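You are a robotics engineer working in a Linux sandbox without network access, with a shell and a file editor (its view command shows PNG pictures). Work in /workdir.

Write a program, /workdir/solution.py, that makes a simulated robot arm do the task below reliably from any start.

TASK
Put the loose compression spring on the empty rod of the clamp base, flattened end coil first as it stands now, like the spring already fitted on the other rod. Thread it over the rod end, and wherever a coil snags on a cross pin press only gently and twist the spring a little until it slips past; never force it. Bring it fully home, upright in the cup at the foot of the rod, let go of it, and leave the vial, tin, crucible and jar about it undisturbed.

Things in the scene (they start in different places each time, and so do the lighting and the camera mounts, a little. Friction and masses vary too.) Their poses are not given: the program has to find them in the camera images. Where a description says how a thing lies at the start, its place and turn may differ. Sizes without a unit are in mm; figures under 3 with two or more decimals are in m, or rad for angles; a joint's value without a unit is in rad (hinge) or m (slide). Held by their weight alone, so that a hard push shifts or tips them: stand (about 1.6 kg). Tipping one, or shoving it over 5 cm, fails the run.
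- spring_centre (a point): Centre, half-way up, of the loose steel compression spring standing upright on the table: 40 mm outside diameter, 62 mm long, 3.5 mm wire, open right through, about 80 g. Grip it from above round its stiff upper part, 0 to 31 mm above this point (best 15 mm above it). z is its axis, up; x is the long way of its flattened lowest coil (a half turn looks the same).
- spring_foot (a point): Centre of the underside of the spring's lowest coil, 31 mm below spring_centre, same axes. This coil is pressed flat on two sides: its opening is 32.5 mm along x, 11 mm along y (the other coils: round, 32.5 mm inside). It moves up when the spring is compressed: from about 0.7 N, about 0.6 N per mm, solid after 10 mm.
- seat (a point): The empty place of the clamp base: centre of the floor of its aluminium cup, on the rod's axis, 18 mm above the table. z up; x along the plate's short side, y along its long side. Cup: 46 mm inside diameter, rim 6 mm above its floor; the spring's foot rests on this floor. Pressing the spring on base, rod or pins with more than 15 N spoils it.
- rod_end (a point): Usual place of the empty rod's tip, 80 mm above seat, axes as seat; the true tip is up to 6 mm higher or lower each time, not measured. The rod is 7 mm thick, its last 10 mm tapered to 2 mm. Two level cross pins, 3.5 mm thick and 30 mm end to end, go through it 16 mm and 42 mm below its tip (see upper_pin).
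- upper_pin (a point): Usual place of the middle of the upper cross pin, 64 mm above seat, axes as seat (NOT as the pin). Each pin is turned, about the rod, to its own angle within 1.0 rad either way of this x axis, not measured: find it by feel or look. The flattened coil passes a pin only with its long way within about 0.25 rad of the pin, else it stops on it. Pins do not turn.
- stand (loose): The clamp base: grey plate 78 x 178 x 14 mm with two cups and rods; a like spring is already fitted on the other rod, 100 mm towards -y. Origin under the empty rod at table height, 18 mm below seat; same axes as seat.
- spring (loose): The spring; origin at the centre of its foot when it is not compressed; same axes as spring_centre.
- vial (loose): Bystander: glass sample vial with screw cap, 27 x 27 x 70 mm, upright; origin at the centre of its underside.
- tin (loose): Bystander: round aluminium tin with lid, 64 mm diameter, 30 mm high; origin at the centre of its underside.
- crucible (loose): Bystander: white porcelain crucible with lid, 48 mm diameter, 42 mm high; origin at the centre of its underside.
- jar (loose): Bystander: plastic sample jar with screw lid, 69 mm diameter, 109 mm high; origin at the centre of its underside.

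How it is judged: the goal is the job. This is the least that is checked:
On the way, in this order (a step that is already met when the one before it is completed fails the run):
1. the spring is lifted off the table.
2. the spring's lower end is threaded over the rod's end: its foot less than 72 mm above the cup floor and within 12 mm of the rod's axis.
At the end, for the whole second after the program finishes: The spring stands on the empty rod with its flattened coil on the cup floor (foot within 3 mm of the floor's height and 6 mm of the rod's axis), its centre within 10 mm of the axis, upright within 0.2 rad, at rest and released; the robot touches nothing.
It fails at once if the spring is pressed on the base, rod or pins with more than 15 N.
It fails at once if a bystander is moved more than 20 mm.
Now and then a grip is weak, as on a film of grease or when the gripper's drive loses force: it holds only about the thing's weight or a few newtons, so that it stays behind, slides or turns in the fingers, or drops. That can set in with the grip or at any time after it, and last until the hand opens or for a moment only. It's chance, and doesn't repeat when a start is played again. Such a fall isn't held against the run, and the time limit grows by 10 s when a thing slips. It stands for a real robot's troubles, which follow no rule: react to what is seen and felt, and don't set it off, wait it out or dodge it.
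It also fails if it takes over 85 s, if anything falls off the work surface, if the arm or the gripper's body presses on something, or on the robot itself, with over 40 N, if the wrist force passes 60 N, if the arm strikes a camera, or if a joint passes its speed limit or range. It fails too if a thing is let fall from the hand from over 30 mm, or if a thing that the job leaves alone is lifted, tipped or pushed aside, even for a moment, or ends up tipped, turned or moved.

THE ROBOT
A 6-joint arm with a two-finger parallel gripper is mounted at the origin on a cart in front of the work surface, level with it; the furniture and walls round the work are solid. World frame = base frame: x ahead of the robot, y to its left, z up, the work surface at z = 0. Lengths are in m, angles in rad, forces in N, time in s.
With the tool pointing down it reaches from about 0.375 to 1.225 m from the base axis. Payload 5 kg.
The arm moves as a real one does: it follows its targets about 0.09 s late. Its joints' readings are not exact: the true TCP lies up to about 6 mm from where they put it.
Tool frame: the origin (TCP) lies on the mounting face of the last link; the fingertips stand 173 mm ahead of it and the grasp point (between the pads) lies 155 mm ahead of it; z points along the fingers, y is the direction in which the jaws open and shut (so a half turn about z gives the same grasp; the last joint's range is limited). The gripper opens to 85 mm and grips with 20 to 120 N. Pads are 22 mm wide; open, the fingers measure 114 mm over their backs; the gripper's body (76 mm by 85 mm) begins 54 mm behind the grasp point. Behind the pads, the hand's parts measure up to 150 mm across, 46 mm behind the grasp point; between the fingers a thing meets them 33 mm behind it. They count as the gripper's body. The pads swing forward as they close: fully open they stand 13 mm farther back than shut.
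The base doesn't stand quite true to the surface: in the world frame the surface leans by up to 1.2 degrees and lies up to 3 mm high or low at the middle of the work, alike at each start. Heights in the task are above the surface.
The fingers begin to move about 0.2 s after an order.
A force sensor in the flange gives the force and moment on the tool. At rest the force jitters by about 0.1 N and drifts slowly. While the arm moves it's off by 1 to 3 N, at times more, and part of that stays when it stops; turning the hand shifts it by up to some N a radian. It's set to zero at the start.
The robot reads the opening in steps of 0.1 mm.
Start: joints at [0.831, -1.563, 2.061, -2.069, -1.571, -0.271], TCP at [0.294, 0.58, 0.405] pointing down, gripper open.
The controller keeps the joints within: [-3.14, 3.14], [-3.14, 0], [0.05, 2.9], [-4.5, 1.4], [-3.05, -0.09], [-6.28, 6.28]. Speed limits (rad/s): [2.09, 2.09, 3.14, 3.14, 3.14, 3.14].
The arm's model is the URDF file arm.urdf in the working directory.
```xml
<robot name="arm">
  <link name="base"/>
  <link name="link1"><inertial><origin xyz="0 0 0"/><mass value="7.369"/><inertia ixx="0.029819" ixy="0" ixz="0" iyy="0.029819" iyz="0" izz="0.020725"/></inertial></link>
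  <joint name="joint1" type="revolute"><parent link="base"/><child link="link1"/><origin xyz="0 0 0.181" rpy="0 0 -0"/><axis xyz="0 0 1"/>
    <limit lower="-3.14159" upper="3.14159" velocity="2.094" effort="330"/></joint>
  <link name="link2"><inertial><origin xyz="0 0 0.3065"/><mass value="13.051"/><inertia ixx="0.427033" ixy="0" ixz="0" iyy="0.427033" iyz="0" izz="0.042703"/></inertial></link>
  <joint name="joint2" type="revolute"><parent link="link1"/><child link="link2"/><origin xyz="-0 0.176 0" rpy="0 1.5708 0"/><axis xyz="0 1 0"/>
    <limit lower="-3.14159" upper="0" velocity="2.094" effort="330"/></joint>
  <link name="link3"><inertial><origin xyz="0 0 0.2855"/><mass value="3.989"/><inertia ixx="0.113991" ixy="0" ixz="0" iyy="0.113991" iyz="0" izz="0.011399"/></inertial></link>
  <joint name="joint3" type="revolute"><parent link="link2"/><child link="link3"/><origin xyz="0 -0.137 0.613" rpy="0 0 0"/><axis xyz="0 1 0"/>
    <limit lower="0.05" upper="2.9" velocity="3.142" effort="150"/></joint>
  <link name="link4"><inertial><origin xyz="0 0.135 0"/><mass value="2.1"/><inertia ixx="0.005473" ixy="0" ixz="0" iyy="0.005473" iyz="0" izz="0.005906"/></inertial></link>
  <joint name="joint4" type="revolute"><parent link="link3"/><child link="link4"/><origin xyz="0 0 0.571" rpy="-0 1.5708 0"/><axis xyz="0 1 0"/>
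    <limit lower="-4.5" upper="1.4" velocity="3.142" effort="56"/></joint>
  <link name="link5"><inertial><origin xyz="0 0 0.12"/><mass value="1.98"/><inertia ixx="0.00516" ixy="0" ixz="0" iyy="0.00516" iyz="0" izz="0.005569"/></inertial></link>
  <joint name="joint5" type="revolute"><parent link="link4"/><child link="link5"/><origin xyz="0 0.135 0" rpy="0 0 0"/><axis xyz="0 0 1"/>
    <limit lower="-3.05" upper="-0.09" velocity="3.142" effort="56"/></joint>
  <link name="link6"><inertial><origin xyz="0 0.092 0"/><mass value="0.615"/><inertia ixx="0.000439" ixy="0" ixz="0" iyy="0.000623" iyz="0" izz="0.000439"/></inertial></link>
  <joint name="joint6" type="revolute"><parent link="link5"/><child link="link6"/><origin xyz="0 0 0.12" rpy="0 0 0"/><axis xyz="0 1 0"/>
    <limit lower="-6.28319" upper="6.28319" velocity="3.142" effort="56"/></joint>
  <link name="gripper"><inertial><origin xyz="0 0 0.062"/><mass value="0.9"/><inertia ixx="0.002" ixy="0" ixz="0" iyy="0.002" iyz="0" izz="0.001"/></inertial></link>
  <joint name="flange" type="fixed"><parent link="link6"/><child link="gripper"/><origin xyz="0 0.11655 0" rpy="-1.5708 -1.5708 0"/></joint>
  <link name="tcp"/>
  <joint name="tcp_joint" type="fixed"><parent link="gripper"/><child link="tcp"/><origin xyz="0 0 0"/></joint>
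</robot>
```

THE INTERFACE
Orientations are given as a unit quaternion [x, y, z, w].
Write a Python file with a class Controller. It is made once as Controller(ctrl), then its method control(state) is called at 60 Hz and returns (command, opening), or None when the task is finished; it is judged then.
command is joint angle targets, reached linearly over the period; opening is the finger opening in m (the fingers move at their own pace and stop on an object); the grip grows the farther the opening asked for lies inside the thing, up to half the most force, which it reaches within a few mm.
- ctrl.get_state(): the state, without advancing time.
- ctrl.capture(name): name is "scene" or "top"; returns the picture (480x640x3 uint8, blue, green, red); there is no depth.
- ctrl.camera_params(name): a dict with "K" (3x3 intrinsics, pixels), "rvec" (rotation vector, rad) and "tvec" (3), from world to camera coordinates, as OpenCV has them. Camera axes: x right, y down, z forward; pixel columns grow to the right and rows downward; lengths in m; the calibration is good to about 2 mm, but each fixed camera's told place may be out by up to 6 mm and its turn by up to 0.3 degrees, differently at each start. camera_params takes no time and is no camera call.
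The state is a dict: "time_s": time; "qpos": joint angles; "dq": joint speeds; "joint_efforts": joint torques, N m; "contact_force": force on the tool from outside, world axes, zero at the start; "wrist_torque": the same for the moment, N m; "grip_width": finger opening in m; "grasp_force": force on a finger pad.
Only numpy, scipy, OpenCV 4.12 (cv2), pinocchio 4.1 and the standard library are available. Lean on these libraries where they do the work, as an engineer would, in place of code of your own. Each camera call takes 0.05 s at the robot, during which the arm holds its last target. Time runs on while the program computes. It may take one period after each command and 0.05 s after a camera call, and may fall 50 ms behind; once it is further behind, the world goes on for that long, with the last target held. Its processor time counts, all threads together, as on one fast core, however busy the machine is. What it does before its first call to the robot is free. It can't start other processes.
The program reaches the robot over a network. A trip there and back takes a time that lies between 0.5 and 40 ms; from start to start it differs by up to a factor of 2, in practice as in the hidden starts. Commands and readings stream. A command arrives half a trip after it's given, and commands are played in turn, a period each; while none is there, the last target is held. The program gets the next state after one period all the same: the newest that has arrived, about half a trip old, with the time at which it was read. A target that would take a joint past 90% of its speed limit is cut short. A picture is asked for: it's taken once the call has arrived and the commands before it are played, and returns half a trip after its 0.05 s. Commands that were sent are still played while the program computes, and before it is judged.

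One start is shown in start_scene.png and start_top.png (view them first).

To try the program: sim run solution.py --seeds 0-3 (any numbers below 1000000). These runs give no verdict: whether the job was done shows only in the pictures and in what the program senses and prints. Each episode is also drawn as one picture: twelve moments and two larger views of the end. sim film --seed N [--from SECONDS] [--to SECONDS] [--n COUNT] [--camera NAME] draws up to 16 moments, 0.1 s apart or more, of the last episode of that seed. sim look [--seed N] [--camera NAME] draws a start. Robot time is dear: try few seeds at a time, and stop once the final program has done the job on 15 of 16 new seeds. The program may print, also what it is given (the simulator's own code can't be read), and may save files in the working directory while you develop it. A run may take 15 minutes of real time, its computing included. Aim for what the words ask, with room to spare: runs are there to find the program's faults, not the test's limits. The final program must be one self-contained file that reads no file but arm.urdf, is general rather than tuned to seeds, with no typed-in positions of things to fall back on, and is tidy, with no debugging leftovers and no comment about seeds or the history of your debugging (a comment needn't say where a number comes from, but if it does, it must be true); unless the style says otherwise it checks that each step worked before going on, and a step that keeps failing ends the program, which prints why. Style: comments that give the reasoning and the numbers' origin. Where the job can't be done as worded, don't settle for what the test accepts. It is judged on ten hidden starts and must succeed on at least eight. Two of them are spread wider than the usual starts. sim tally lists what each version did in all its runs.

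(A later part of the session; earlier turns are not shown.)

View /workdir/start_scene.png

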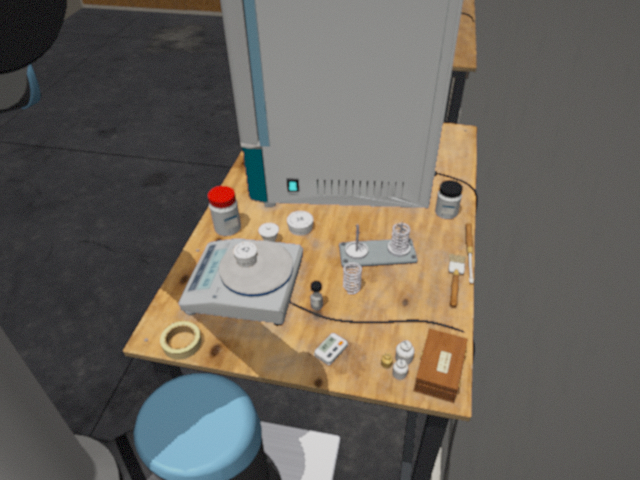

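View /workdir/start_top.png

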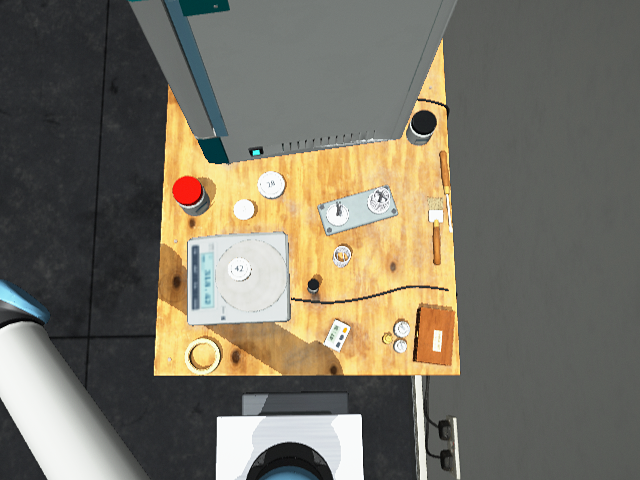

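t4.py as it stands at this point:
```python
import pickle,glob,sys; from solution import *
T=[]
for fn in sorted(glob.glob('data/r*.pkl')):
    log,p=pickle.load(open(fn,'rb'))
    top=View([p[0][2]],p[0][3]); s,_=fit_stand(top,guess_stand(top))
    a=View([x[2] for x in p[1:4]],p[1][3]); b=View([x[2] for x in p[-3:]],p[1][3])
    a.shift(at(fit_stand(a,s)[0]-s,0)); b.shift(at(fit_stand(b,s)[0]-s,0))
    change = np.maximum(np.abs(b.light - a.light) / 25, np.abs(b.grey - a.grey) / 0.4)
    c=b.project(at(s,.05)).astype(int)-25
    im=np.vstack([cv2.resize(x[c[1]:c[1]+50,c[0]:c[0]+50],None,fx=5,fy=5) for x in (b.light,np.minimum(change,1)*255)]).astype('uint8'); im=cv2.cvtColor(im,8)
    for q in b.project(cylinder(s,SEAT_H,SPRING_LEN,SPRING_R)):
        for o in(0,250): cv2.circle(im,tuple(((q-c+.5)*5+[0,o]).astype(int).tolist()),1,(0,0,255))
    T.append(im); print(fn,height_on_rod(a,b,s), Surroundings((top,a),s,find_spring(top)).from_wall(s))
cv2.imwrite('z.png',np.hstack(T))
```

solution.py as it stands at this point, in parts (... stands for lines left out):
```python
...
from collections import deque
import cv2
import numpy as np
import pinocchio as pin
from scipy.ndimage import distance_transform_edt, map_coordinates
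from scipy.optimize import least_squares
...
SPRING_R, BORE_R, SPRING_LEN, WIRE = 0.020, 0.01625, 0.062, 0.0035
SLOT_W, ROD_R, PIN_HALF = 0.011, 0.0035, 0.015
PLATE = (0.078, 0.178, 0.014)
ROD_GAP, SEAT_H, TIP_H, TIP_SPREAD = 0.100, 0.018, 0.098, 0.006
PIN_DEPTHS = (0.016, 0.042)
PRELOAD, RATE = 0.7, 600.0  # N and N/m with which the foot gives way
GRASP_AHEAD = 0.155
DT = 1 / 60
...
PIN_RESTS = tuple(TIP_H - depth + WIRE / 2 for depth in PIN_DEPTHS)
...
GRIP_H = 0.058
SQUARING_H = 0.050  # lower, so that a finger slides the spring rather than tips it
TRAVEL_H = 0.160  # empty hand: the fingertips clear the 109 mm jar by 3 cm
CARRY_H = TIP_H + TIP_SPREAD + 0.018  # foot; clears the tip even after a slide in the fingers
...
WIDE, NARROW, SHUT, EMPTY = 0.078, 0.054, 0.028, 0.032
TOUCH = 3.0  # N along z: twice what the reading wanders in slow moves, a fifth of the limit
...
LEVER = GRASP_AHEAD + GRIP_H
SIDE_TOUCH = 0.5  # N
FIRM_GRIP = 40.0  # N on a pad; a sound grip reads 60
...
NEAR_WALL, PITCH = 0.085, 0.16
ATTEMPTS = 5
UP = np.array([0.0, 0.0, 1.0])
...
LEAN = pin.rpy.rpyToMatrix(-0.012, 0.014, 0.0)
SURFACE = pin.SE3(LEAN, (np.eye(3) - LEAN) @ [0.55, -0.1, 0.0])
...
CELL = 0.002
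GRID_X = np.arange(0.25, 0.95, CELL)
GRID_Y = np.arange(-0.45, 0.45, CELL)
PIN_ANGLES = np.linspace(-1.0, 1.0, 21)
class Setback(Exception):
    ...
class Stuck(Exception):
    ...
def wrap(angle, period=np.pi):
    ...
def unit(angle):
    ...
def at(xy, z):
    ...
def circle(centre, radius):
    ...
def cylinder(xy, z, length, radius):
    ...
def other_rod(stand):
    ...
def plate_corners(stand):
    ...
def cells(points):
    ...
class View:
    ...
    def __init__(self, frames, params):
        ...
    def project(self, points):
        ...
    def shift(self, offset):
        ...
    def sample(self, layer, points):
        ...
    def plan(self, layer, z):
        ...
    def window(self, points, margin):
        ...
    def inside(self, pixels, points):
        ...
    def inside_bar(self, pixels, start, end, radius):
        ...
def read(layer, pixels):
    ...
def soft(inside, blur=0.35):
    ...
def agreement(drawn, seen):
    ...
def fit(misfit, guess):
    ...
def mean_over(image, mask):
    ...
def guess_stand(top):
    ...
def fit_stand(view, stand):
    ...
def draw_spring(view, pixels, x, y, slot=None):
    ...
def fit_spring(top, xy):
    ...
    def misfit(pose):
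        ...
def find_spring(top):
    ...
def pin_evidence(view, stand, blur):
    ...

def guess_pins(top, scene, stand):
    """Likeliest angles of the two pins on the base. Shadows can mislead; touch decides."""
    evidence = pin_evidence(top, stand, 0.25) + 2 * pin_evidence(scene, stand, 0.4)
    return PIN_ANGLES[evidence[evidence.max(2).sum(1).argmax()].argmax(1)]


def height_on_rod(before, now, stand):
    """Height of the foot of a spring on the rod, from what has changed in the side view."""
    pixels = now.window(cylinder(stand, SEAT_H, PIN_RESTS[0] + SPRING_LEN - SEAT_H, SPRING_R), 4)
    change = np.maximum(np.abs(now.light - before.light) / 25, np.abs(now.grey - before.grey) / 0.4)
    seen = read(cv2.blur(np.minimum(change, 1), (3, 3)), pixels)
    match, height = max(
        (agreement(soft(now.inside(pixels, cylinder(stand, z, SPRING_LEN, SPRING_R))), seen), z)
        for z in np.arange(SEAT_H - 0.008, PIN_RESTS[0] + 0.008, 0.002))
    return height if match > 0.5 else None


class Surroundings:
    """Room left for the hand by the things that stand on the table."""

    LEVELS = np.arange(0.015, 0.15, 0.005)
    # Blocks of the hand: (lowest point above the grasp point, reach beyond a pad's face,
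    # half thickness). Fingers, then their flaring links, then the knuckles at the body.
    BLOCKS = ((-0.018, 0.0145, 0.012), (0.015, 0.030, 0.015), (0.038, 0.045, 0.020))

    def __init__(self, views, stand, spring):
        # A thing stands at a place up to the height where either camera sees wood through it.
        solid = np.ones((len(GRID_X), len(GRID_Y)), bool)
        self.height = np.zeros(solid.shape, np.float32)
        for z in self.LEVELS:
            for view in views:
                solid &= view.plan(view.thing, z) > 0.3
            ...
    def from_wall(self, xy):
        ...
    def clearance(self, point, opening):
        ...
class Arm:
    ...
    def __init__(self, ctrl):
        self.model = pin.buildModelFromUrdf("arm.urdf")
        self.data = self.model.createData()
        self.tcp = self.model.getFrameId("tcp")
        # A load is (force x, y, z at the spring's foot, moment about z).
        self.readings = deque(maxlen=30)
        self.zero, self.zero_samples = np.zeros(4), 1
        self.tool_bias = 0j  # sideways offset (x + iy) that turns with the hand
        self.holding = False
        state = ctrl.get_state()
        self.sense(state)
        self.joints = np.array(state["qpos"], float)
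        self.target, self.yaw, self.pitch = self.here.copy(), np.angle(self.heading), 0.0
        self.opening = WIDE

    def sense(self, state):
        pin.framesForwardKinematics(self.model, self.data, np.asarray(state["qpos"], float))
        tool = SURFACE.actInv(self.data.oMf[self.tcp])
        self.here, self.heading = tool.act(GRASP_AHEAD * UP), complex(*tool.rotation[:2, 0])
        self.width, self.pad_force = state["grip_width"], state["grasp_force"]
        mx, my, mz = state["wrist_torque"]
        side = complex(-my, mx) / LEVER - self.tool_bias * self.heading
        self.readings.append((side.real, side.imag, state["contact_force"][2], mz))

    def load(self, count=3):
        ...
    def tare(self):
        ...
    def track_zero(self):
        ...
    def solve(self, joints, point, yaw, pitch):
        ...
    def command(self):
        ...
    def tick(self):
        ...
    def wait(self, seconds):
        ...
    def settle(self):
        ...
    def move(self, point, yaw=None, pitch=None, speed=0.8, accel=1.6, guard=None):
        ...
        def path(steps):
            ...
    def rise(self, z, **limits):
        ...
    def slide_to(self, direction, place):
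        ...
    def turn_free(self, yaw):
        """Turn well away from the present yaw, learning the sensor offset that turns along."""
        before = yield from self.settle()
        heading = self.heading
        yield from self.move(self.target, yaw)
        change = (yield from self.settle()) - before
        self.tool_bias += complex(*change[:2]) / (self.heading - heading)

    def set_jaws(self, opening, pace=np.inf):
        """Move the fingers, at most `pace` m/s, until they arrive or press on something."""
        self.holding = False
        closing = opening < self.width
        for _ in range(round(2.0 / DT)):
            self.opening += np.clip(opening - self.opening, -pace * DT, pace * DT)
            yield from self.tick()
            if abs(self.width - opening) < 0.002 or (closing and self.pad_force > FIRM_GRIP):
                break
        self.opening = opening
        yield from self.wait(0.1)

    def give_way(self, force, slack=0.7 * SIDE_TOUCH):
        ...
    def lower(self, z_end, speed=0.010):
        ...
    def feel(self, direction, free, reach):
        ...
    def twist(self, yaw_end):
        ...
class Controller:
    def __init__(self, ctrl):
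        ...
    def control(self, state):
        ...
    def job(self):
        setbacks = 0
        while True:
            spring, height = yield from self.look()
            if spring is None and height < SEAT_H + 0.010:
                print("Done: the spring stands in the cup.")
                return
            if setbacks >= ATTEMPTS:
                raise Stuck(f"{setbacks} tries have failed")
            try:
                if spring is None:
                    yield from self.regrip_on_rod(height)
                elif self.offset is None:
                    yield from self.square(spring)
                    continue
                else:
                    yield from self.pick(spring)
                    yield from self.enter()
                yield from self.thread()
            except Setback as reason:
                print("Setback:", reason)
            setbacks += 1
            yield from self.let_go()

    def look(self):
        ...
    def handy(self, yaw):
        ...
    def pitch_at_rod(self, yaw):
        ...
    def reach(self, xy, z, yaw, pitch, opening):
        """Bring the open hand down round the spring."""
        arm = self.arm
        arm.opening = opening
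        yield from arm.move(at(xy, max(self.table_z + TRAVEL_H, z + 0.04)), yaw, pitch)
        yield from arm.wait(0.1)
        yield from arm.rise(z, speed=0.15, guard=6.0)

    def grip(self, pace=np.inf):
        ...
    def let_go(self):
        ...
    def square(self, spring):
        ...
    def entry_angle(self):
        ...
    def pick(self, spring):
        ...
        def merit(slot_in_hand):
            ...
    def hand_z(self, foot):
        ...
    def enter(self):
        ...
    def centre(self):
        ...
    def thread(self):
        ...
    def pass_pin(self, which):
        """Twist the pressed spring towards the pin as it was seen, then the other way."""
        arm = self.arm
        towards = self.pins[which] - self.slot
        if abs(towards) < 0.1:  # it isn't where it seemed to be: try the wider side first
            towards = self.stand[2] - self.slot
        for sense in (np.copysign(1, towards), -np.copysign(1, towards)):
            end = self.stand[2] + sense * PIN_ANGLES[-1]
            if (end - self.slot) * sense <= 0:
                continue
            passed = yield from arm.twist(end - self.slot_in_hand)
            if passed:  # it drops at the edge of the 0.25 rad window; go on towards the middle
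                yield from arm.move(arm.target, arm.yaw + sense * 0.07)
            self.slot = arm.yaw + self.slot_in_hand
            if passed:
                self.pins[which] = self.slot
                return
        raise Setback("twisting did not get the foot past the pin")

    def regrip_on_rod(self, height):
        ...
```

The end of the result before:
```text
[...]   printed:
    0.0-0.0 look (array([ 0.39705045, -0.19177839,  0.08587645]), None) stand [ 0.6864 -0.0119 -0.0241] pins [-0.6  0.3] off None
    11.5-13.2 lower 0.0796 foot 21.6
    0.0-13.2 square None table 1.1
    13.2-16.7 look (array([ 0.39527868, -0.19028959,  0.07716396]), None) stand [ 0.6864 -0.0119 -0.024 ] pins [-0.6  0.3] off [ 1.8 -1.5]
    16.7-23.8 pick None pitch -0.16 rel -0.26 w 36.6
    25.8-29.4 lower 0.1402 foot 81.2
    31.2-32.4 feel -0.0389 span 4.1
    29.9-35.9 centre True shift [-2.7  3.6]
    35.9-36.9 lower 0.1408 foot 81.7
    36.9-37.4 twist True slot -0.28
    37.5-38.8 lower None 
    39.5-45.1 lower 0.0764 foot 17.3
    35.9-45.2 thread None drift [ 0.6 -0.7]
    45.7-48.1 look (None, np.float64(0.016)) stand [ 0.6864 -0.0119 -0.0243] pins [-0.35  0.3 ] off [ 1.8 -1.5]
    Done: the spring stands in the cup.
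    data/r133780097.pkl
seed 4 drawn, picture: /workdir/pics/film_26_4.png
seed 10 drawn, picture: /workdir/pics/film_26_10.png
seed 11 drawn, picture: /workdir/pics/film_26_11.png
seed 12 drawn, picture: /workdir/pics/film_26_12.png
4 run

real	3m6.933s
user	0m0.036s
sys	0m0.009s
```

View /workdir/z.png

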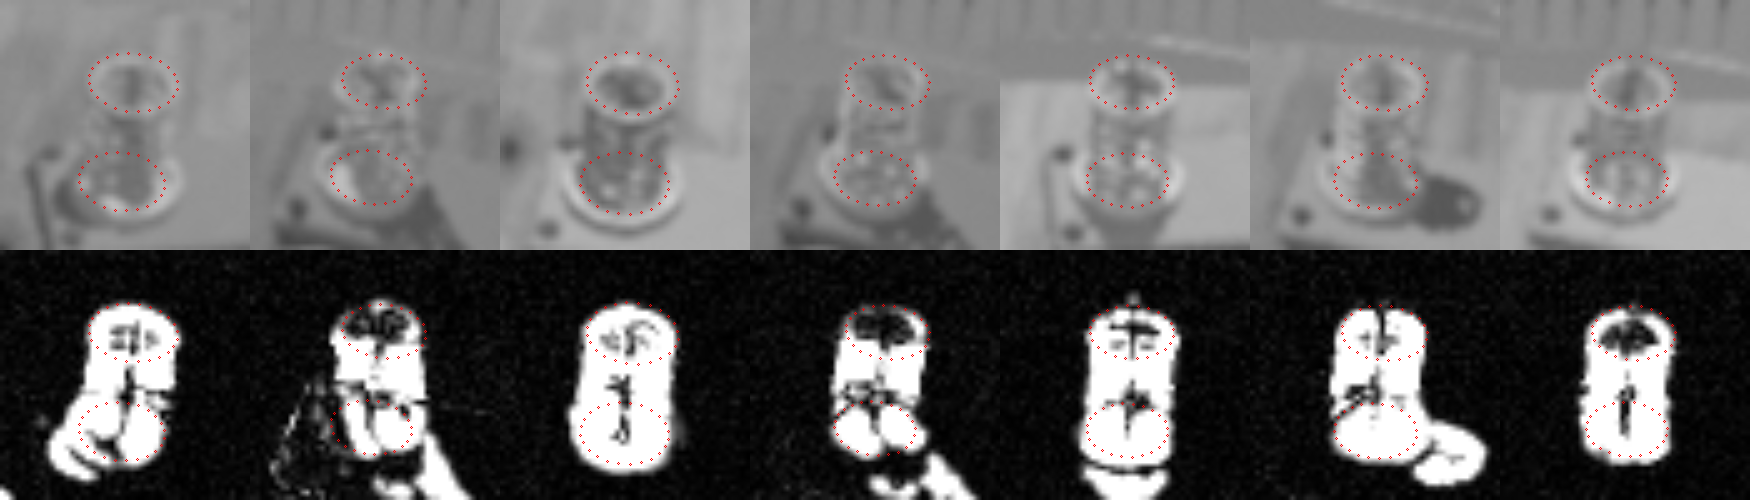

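```bash
cd /workdir; python3 plot.py data/r126525280.pkl 26 47 z.png;python3 plot.py data/r131549121.pkl 23 43 z2.png
```

View /workdir/z.png

View /workdir/z2.png

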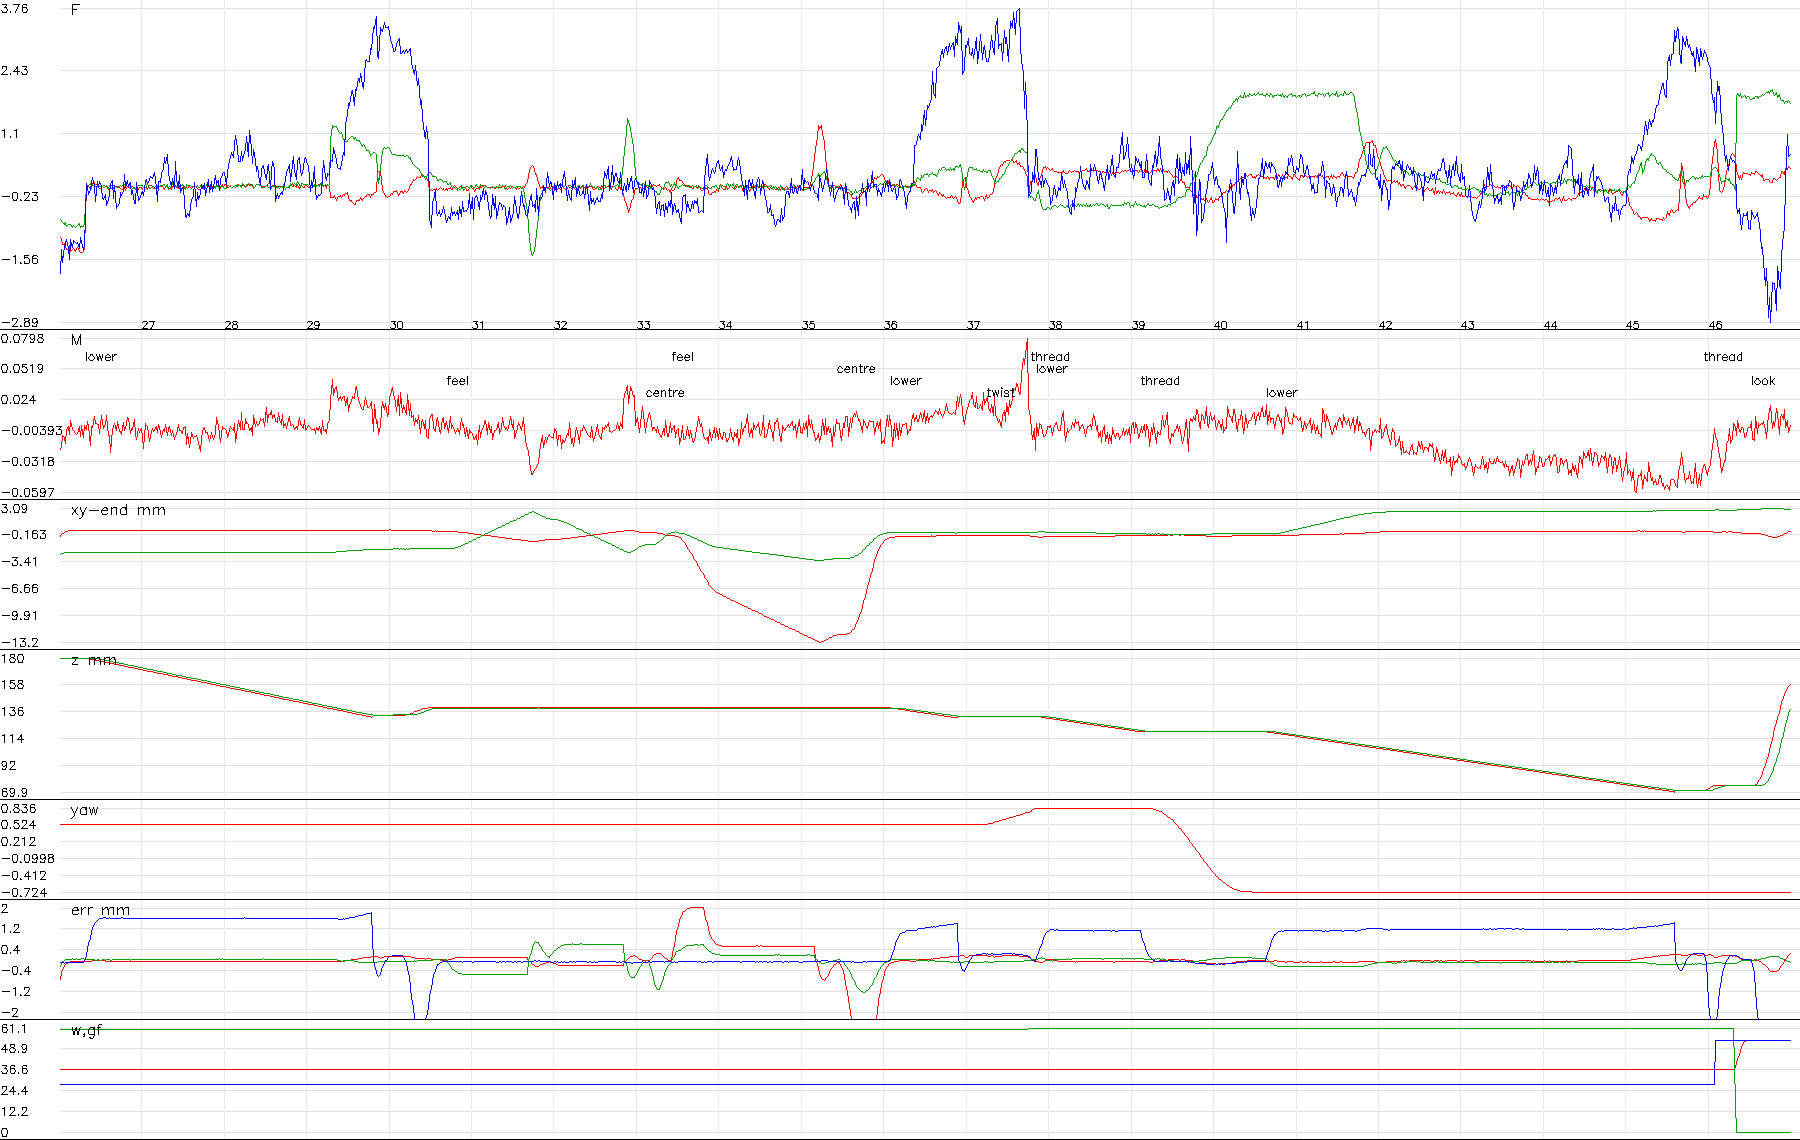

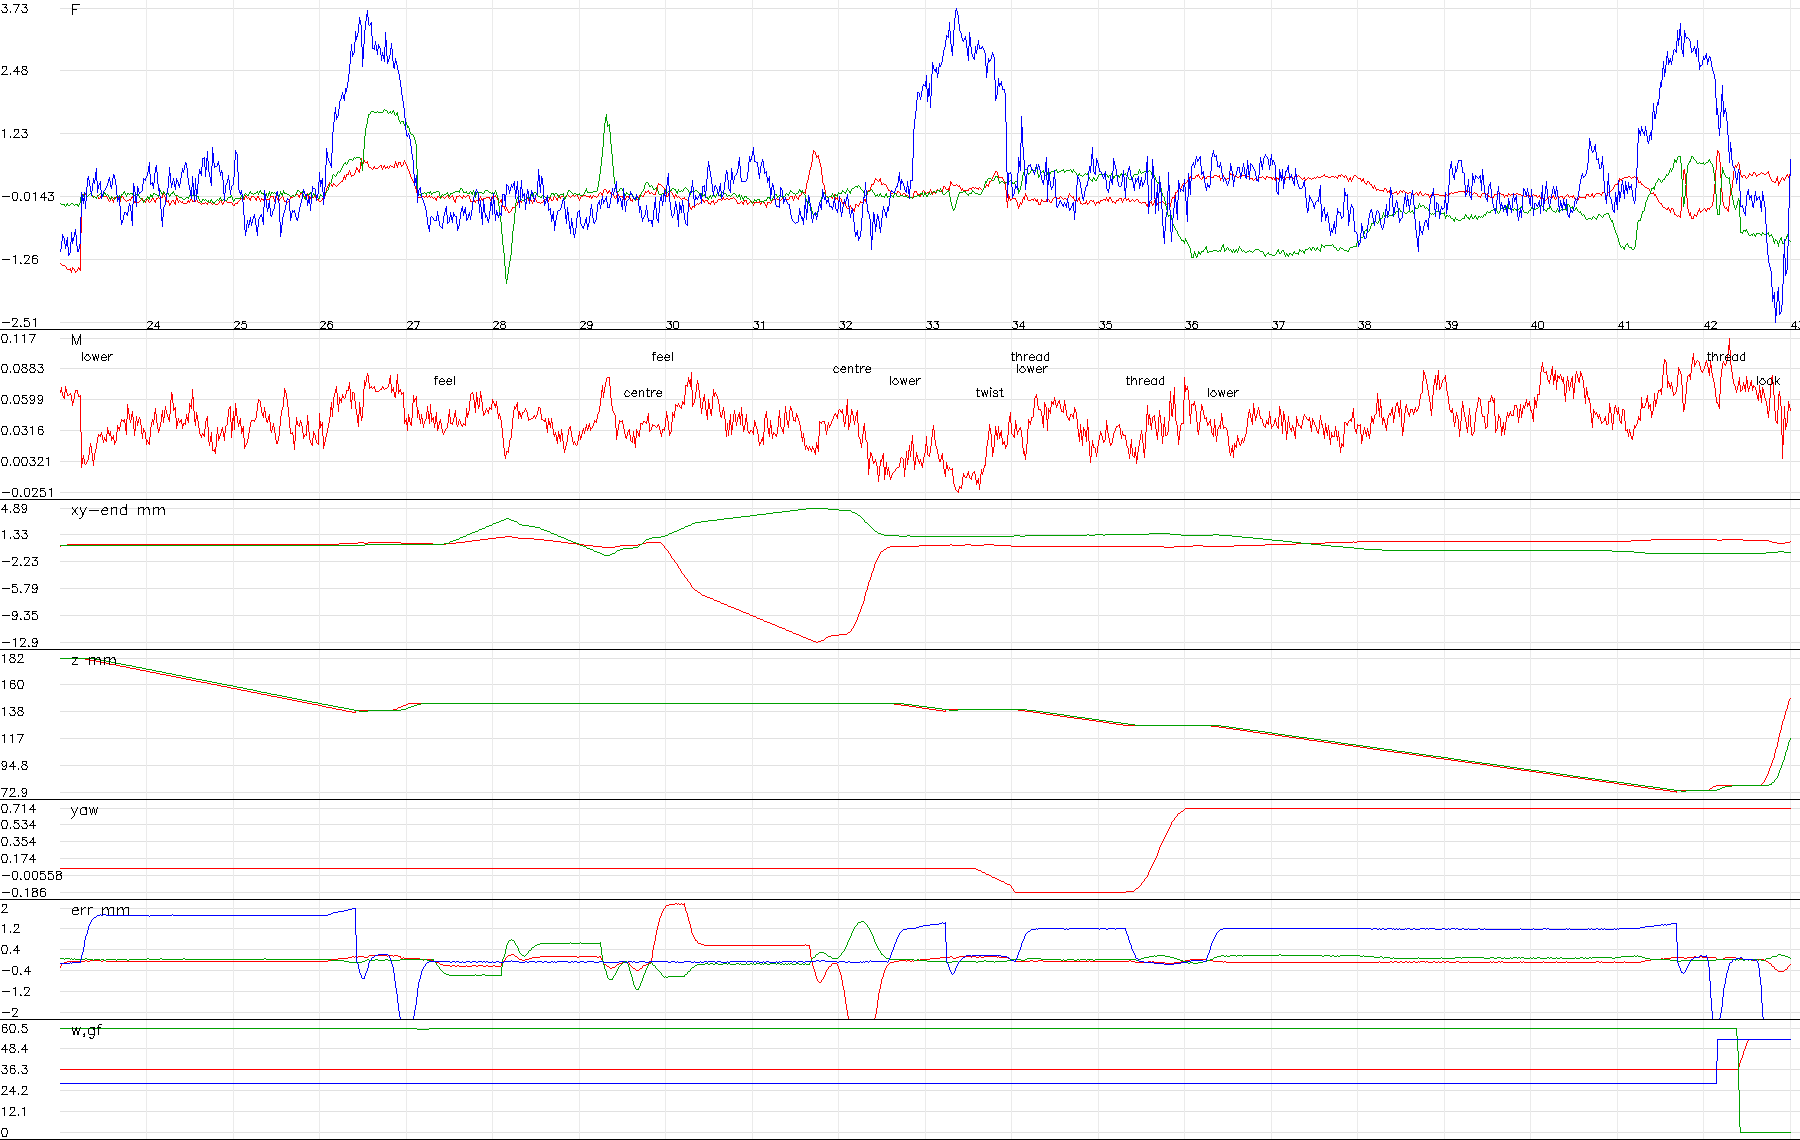

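```bash
cd /workdir; python3 - <<'E'
s=open('solution.py').read()
def rep(a,b):
    global s
    assert s.count(a)==1,a
    s=s.replace(a,b)
rep('''        self.tool_bias = 0j  # sideways offset (x + iy) that turns with the hand
        self.holding = False
''','''        # Sideways offsets (x + iy) that turn with the hand: a fixed one, and one per rad of pitch.
        self.tool_bias = self.pitch_bias = 0j
        self.pitch, self.opening, self.holding = 0.0, WIDE, False
''')
rep('''        self.target, self.yaw, self.pitch = self.here.copy(), np.angle(self.heading), 0.0
        self.opening = WIDE
''','''        self.target, self.yaw = self.here.copy(), np.angle(self.heading)
''')
rep("- self.tool_bias * self.heading","- (self.tool_bias + self.pitch_bias * self.pitch) * self.heading")
rep('''    def set_jaws(''','''    def pitch_free(self, pitch):
        """Pitch the upright hand in free air, learning the offset that its weight then adds."""
        before = yield from self.settle()
        yield from self.move(self.target, pitch=pitch)
        change = (yield from self.settle()) - before
        self.pitch_bias += complex(*change[:2]) / (pitch * self.heading)

    def set_jaws(''')
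rep('''        yield from arm.move(at(xy, max(self.table_z + TRAVEL_H, z + 0.04)), yaw, pitch)
''','''        if pitch and not arm.pitch_bias:
            yield from arm.pitch_free(pitch)
        yield from arm.move(at(xy, max(self.table_z + TRAVEL_H, z + 0.04)), yaw, pitch)
''')
rep("sense * 0.07)","sense * 0.14)")
a=s.index("def height_on_rod"); b=s.index("class Surroundings")
s=s[:a]+'''def height_on_rod(before, now, stand):
    """Height of the foot of a spring on the rod, from what has changed in the side view."""
    change = np.minimum(np.maximum(np.abs(now.light - before.light) / 25, np.abs(now.grey - before.grey) / 0.4), 1)
    pixels = now.window(cylinder(stand, SEAT_H, PIN_RESTS[0] + SPRING_LEN - SEAT_H, SPRING_R), 4)
    seen = read(cv2.blur(change, (3, 3)), pixels)
    match, rough = max(
        (agreement(soft(now.inside(pixels, cylinder(stand, z, SPRING_LEN, SPRING_R))), seen), z)
        for z in np.arange(SEAT_H - 0.008, PIN_RESTS[0] + 0.008, 0.002))
    if match < 0.5:
        return None

    # The spring's shadow drags that match down; the far rim of its top coil is free of it.
    def rim_step(z):
        rim = circle(at(stand, z + SPRING_LEN), SPRING_R)
        far = rim[np.argsort(now.project(rim)[:, 1])[:9]]
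        return (now.sample(change, far - 0.003 * UP) - now.sample(change, far + 0.003 * UP)).mean()

    return max(rough + np.arange(-0.004, 0.0125, 0.001), key=rim_step)


'''+s[b:]
rep("height < SEAT_H + 0.010:","height < SEAT_H + 0.012:")
open('solution.py','w').write(s)
E
python3 t4.py
cat > inj.py <<'E'

_B2=Controller
class Controller(_B2):
    mode=None; t0=None
    def look(s):
        first=s.stand is None
        r=yield from super().look()
        if first:
            s.mode=MODES[min(MODES,key=lambda k:np.hypot(k[0]-s.stand[0],k[1]-s.stand[1]))]; print('MODE',s.mode)
            if s.mode=='wrongpins': s.pins=s.stand[2]+np.array([-0.6,0.8]) if s.pins[0]-s.stand[2]>0 else s.stand[2]+np.array([0.8,-0.8])
            if s.mode=='droplow': s.pins[1]-=np.copysign(0.6,s.pins[1]-s.stand[2])
        return r
    def entry_angle(s):
        return s.pins[0] if s.mode=='direct' else super().entry_angle()
    def pick(s,sp):
        yield from super().pick(sp)
        if s.mode=='miss': s.rod=s.rod+0.0085*unit(s.slot+np.pi/2)[:2]
    def inject(s,r,st):
        a=s.arm; foot=a.here[2]-s.table_z-GRIP_H; t=st['time_s']
        if s.t0 is None and a.holding and s.offset is not None:
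            if (s.mode=='droplow' and s.threaded and foot<.067) or (s.mode=='behind' and _S['tag']=='pick' and foot>.001) or (s.mode=='droptip' and _S['tag']=='lower' and foot<.106) or (s.mode=='dropup' and _S['tag']=='feel') or (s.mode=='droplift' and _S['tag']=='pick' and foot>.006):
                s.t0=t; print('INJECT',t)
        if s.t0 is not None and t-s.t0<(.6 if s.mode in('behind',) else .3): return r[0],.043
        return r
E
(cat solution.py wrap.py; echo "MODES={(.573,-.161):'droplow',(.614,-.098):'wrongpins',(.630,-.146):'miss',(.684,-.034):'direct'}"; cat inj.py) > dbg.py; time sim run dbg.py --seeds 0,3,5,6
```

```text
data/r126525280.pkl 0.017 [-0.06397511 -0.00090172  0.        ]
data/r131549121.pkl 0.005999999999999998 [-6.68625476e-02 -7.32134711e-05  0.00000000e+00]
data/r133409429.pkl 0.016 [-0.05883678 -0.01337579  0.        ]
data/r133780097.pkl 0.018000000000000002 [-0.05961667 -0.0119288   0.        ]
data/r138214585.pkl 0.018000000000000002 [-0.12401079 -0.02395241  0.        ]
data/r154278281.pkl 0.019999999999999997 [-0.06397511 -0.00090172  0.        ]
data/r160959245.pkl 0.016 [ 0.10086633 -0.15590376  0.        ]
data/r707977149.pkl 0.019 [-0.06397511 -0.00090172  0.        ]
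data/r731742659.pkl 0.016 [-0.0712058  -0.00162152  0.        ]
data/r737863712.pkl 0.017 [-0.0986429  -0.00163302  0.        ]
data/r738486764.pkl 0.016 [-0.05883678 -0.01337579  0.        ]
seed 0: ran (45.08 s, 2.56 s of it while the program computed)
  peaks (forces smoothed over 0.04 s; joint_speed as a share of its limit): {'wrist_N': 2.7, 'joint_speed': 0.72}
  printed:
    0.0-0.0 look (array([ 0.5601185 , -0.06942314,  0.33874273]), None) stand [ 0.5732 -0.161  -0.0941] pins [0.8 0.3] off None
    MODE droplow
    12.8-14.3 lower 0.0805 foot 22.5
    0.0-14.3 square None table 2.0
    14.3-16.9 look (array([ 0.56350761, -0.07383854,  0.19766983]), None) stand [ 0.5732 -0.161  -0.094 ] pins [ 0.8 -0.3] off [-3.4  4.4]
    16.9-24.4 pick None pitch 0.00 rel 1.57 w 36.4
    25.6-28.7 lower 0.1479 foot 87.8
    30.1-31.4 feel 0.2452 span 4.2
    29.3-34.6 centre True shift [1.2 0.2]
    34.6-35.7 lower 0.1472 foot 87.2
    35.7-36.4 twist True slot 0.55
    36.5-37.8 lower None 
    INJECT 39.2
    39.4 WEAK 22.3
    Setback: the spring slipped out of the fingers
    40.3-43.0 look (None, np.float64(0.016999999999999998)) stand [ 0.5732 -0.161  -0.094 ] pins [ 0.69 -0.3 ] off [-3.4  4.4]
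    Done: the spring stands in the cup.
    data/r360162040.pkl
seed 3: ran (52.83 s, 1.88 s of it while the program computed)
  peaks (forces smoothed over 0.04 s; joint_speed as a share of its limit): {'wrist_N': 3.1, 'joint_speed': 0.74}
  printed:
    0.0-0.0 look (array([ 0.49536502, -0.21525888,  1.61679048]), None) stand [ 0.614  -0.0982  0.1654] pins [-0.1 -0.1] off None
    MODE wrongpins
    11.5-13.1 lower 0.0801 foot 22.1
    0.0-13.1 square None table 1.6
    13.1-16.2 look (array([ 0.49459212, -0.22360642,  1.59175625]), None) stand [ 0.614  -0.0982  0.1653] pins [ 0.8 -0.8] off [0.8 8.3]
    16.2-23.0 pick None pitch 0.00 rel -0.79 w 36.5
    24.6-28.5 lower 0.1375 foot 77.9
    29.9-31.1 feel 0.332 span 4.2
    29.0-34.1 centre True shift [-0.6  0.1]
    34.1-35.2 lower 0.1373 foot 77.7
    35.2-36.8 twist False slot 1.00
    36.8-38.9 twist True slot 0.07
    39.0-40.3 lower None 
    41.1-43.0 lower 0.1107 foot 51.1
    43.0-43.9 twist True slot -0.36
    44.0-47.8 lower 0.0777 foot 18.2
    34.1-48.0 thread None drift [-0.3  0.2]
    48.4-50.9 look (None, np.float64(0.016)) stand [ 0.614  -0.0982  0.1654] pins [-0.07 -0.23] off [0.8 8.3]
    Done: the spring stands in the cup.
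    data/r379031543.pkl
seed 5: ran (63.74 s, 1.75 s of it while the program computed)
  peaks (forces smoothed over 0.04 s; joint_speed as a share of its limit): {'wrist_N': 3.12, 'joint_speed': 0.73}
  printed:
    0.0-0.0 look (array([ 0.50717884, -0.25060699,  0.58869436]), None) stand [ 0.6304 -0.1457  0.0297] pins [-0.2 -0.2] off None
    MODE miss
    11.6-13.2 lower 0.0809 foot 22.9
    0.0-13.2 square None table 2.4
    13.2-16.4 look (array([ 0.503884  , -0.25430905,  0.58942165]), None) stand [ 0.6304 -0.1457  0.0298] pins [-0.2 -0.2] off [3.3 3.7]
    16.4-22.9 pick None pitch 0.00 rel -1.57 w 36.5
    24.4-27.2 lower 0.1526 foot 92.3
    27.8-30.0 feel None 
    27.8-30.7 centre False shift [-3.2  7.9]
    31.9-35.8 lower 0.1382 foot 77.9
    36.3-38.5 feel None 
    36.3-39.2 centre False shift [-3.2  7.9]
    40.9-44.7 lower 0.1389 foot 78.6
    45.7-47.0 feel 0.3676 span 4.3
    45.2-49.9 centre True shift [-0.4  1.3]
    49.9-51.1 lower 0.137 foot 76.6
    51.1-51.8 twist True slot 0.03
    51.9-53.2 lower None 
    53.5-58.5 lower 0.0778 foot 17.4
    49.9-58.6 thread None drift [-0.6 -0.5]
    59.1-61.7 look (None, np.float64(0.013999999999999999)) stand [ 0.6304 -0.1457  0.0298] pins [-0.11 -0.2 ] off [3.3 3.7]
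    Done: the spring stands in the cup.
    data/r400455568.pkl
seed 6: ran (41.55 s, 2.16 s of it while the program computed)
  peaks (forces smoothed over 0.04 s; joint_speed as a share of its limit): {'wrist_N': 3.22, 'joint_speed': 0.72}
  printed:
    0.0-0.0 look (array([ 0.54448465, -0.1866777 ,  0.61565004]), None) stand [ 0.6839 -0.0338  0.0758] pins [0.3 0.3] off None
    MODE direct
    13.2-14.8 lower 0.0803 foot 22.3
    0.0-14.8 square None table 1.8
    14.8-17.8 look (array([ 0.54539878, -0.19264106,  0.63125216]), None) stand [ 0.6838 -0.0338  0.0758] pins [0.3 0.3] off [-0.9  6. ]
    17.8-25.2 pick None pitch -0.16 rel -0.09 w 36.5
    26.7-30.7 lower None 
    30.7-36.4 lower 0.0776 foot 17.8
    30.7-36.5 thread None drift [-0.   0.1]
    37.0-39.4 look (None, np.float64(0.017)) stand [ 0.6839 -0.0338  0.0759] pins [0.3 0.3] off [-0.9  6. ]
    Done: the spring stands in the cup.
    data/r368227340.pkl
seed 0 drawn, picture: /workdir/pics/film_30_0.png
seed 3 drawn, picture: /workdir/pics/film_30_3.png
seed 5 drawn, picture: /workdir/pics/film_30_5.png
seed 6 drawn, picture: /workdir/pics/film_30_6.png
4 run

real	3m18.863s
user	0m0.039s
sys	0m0.009s
```

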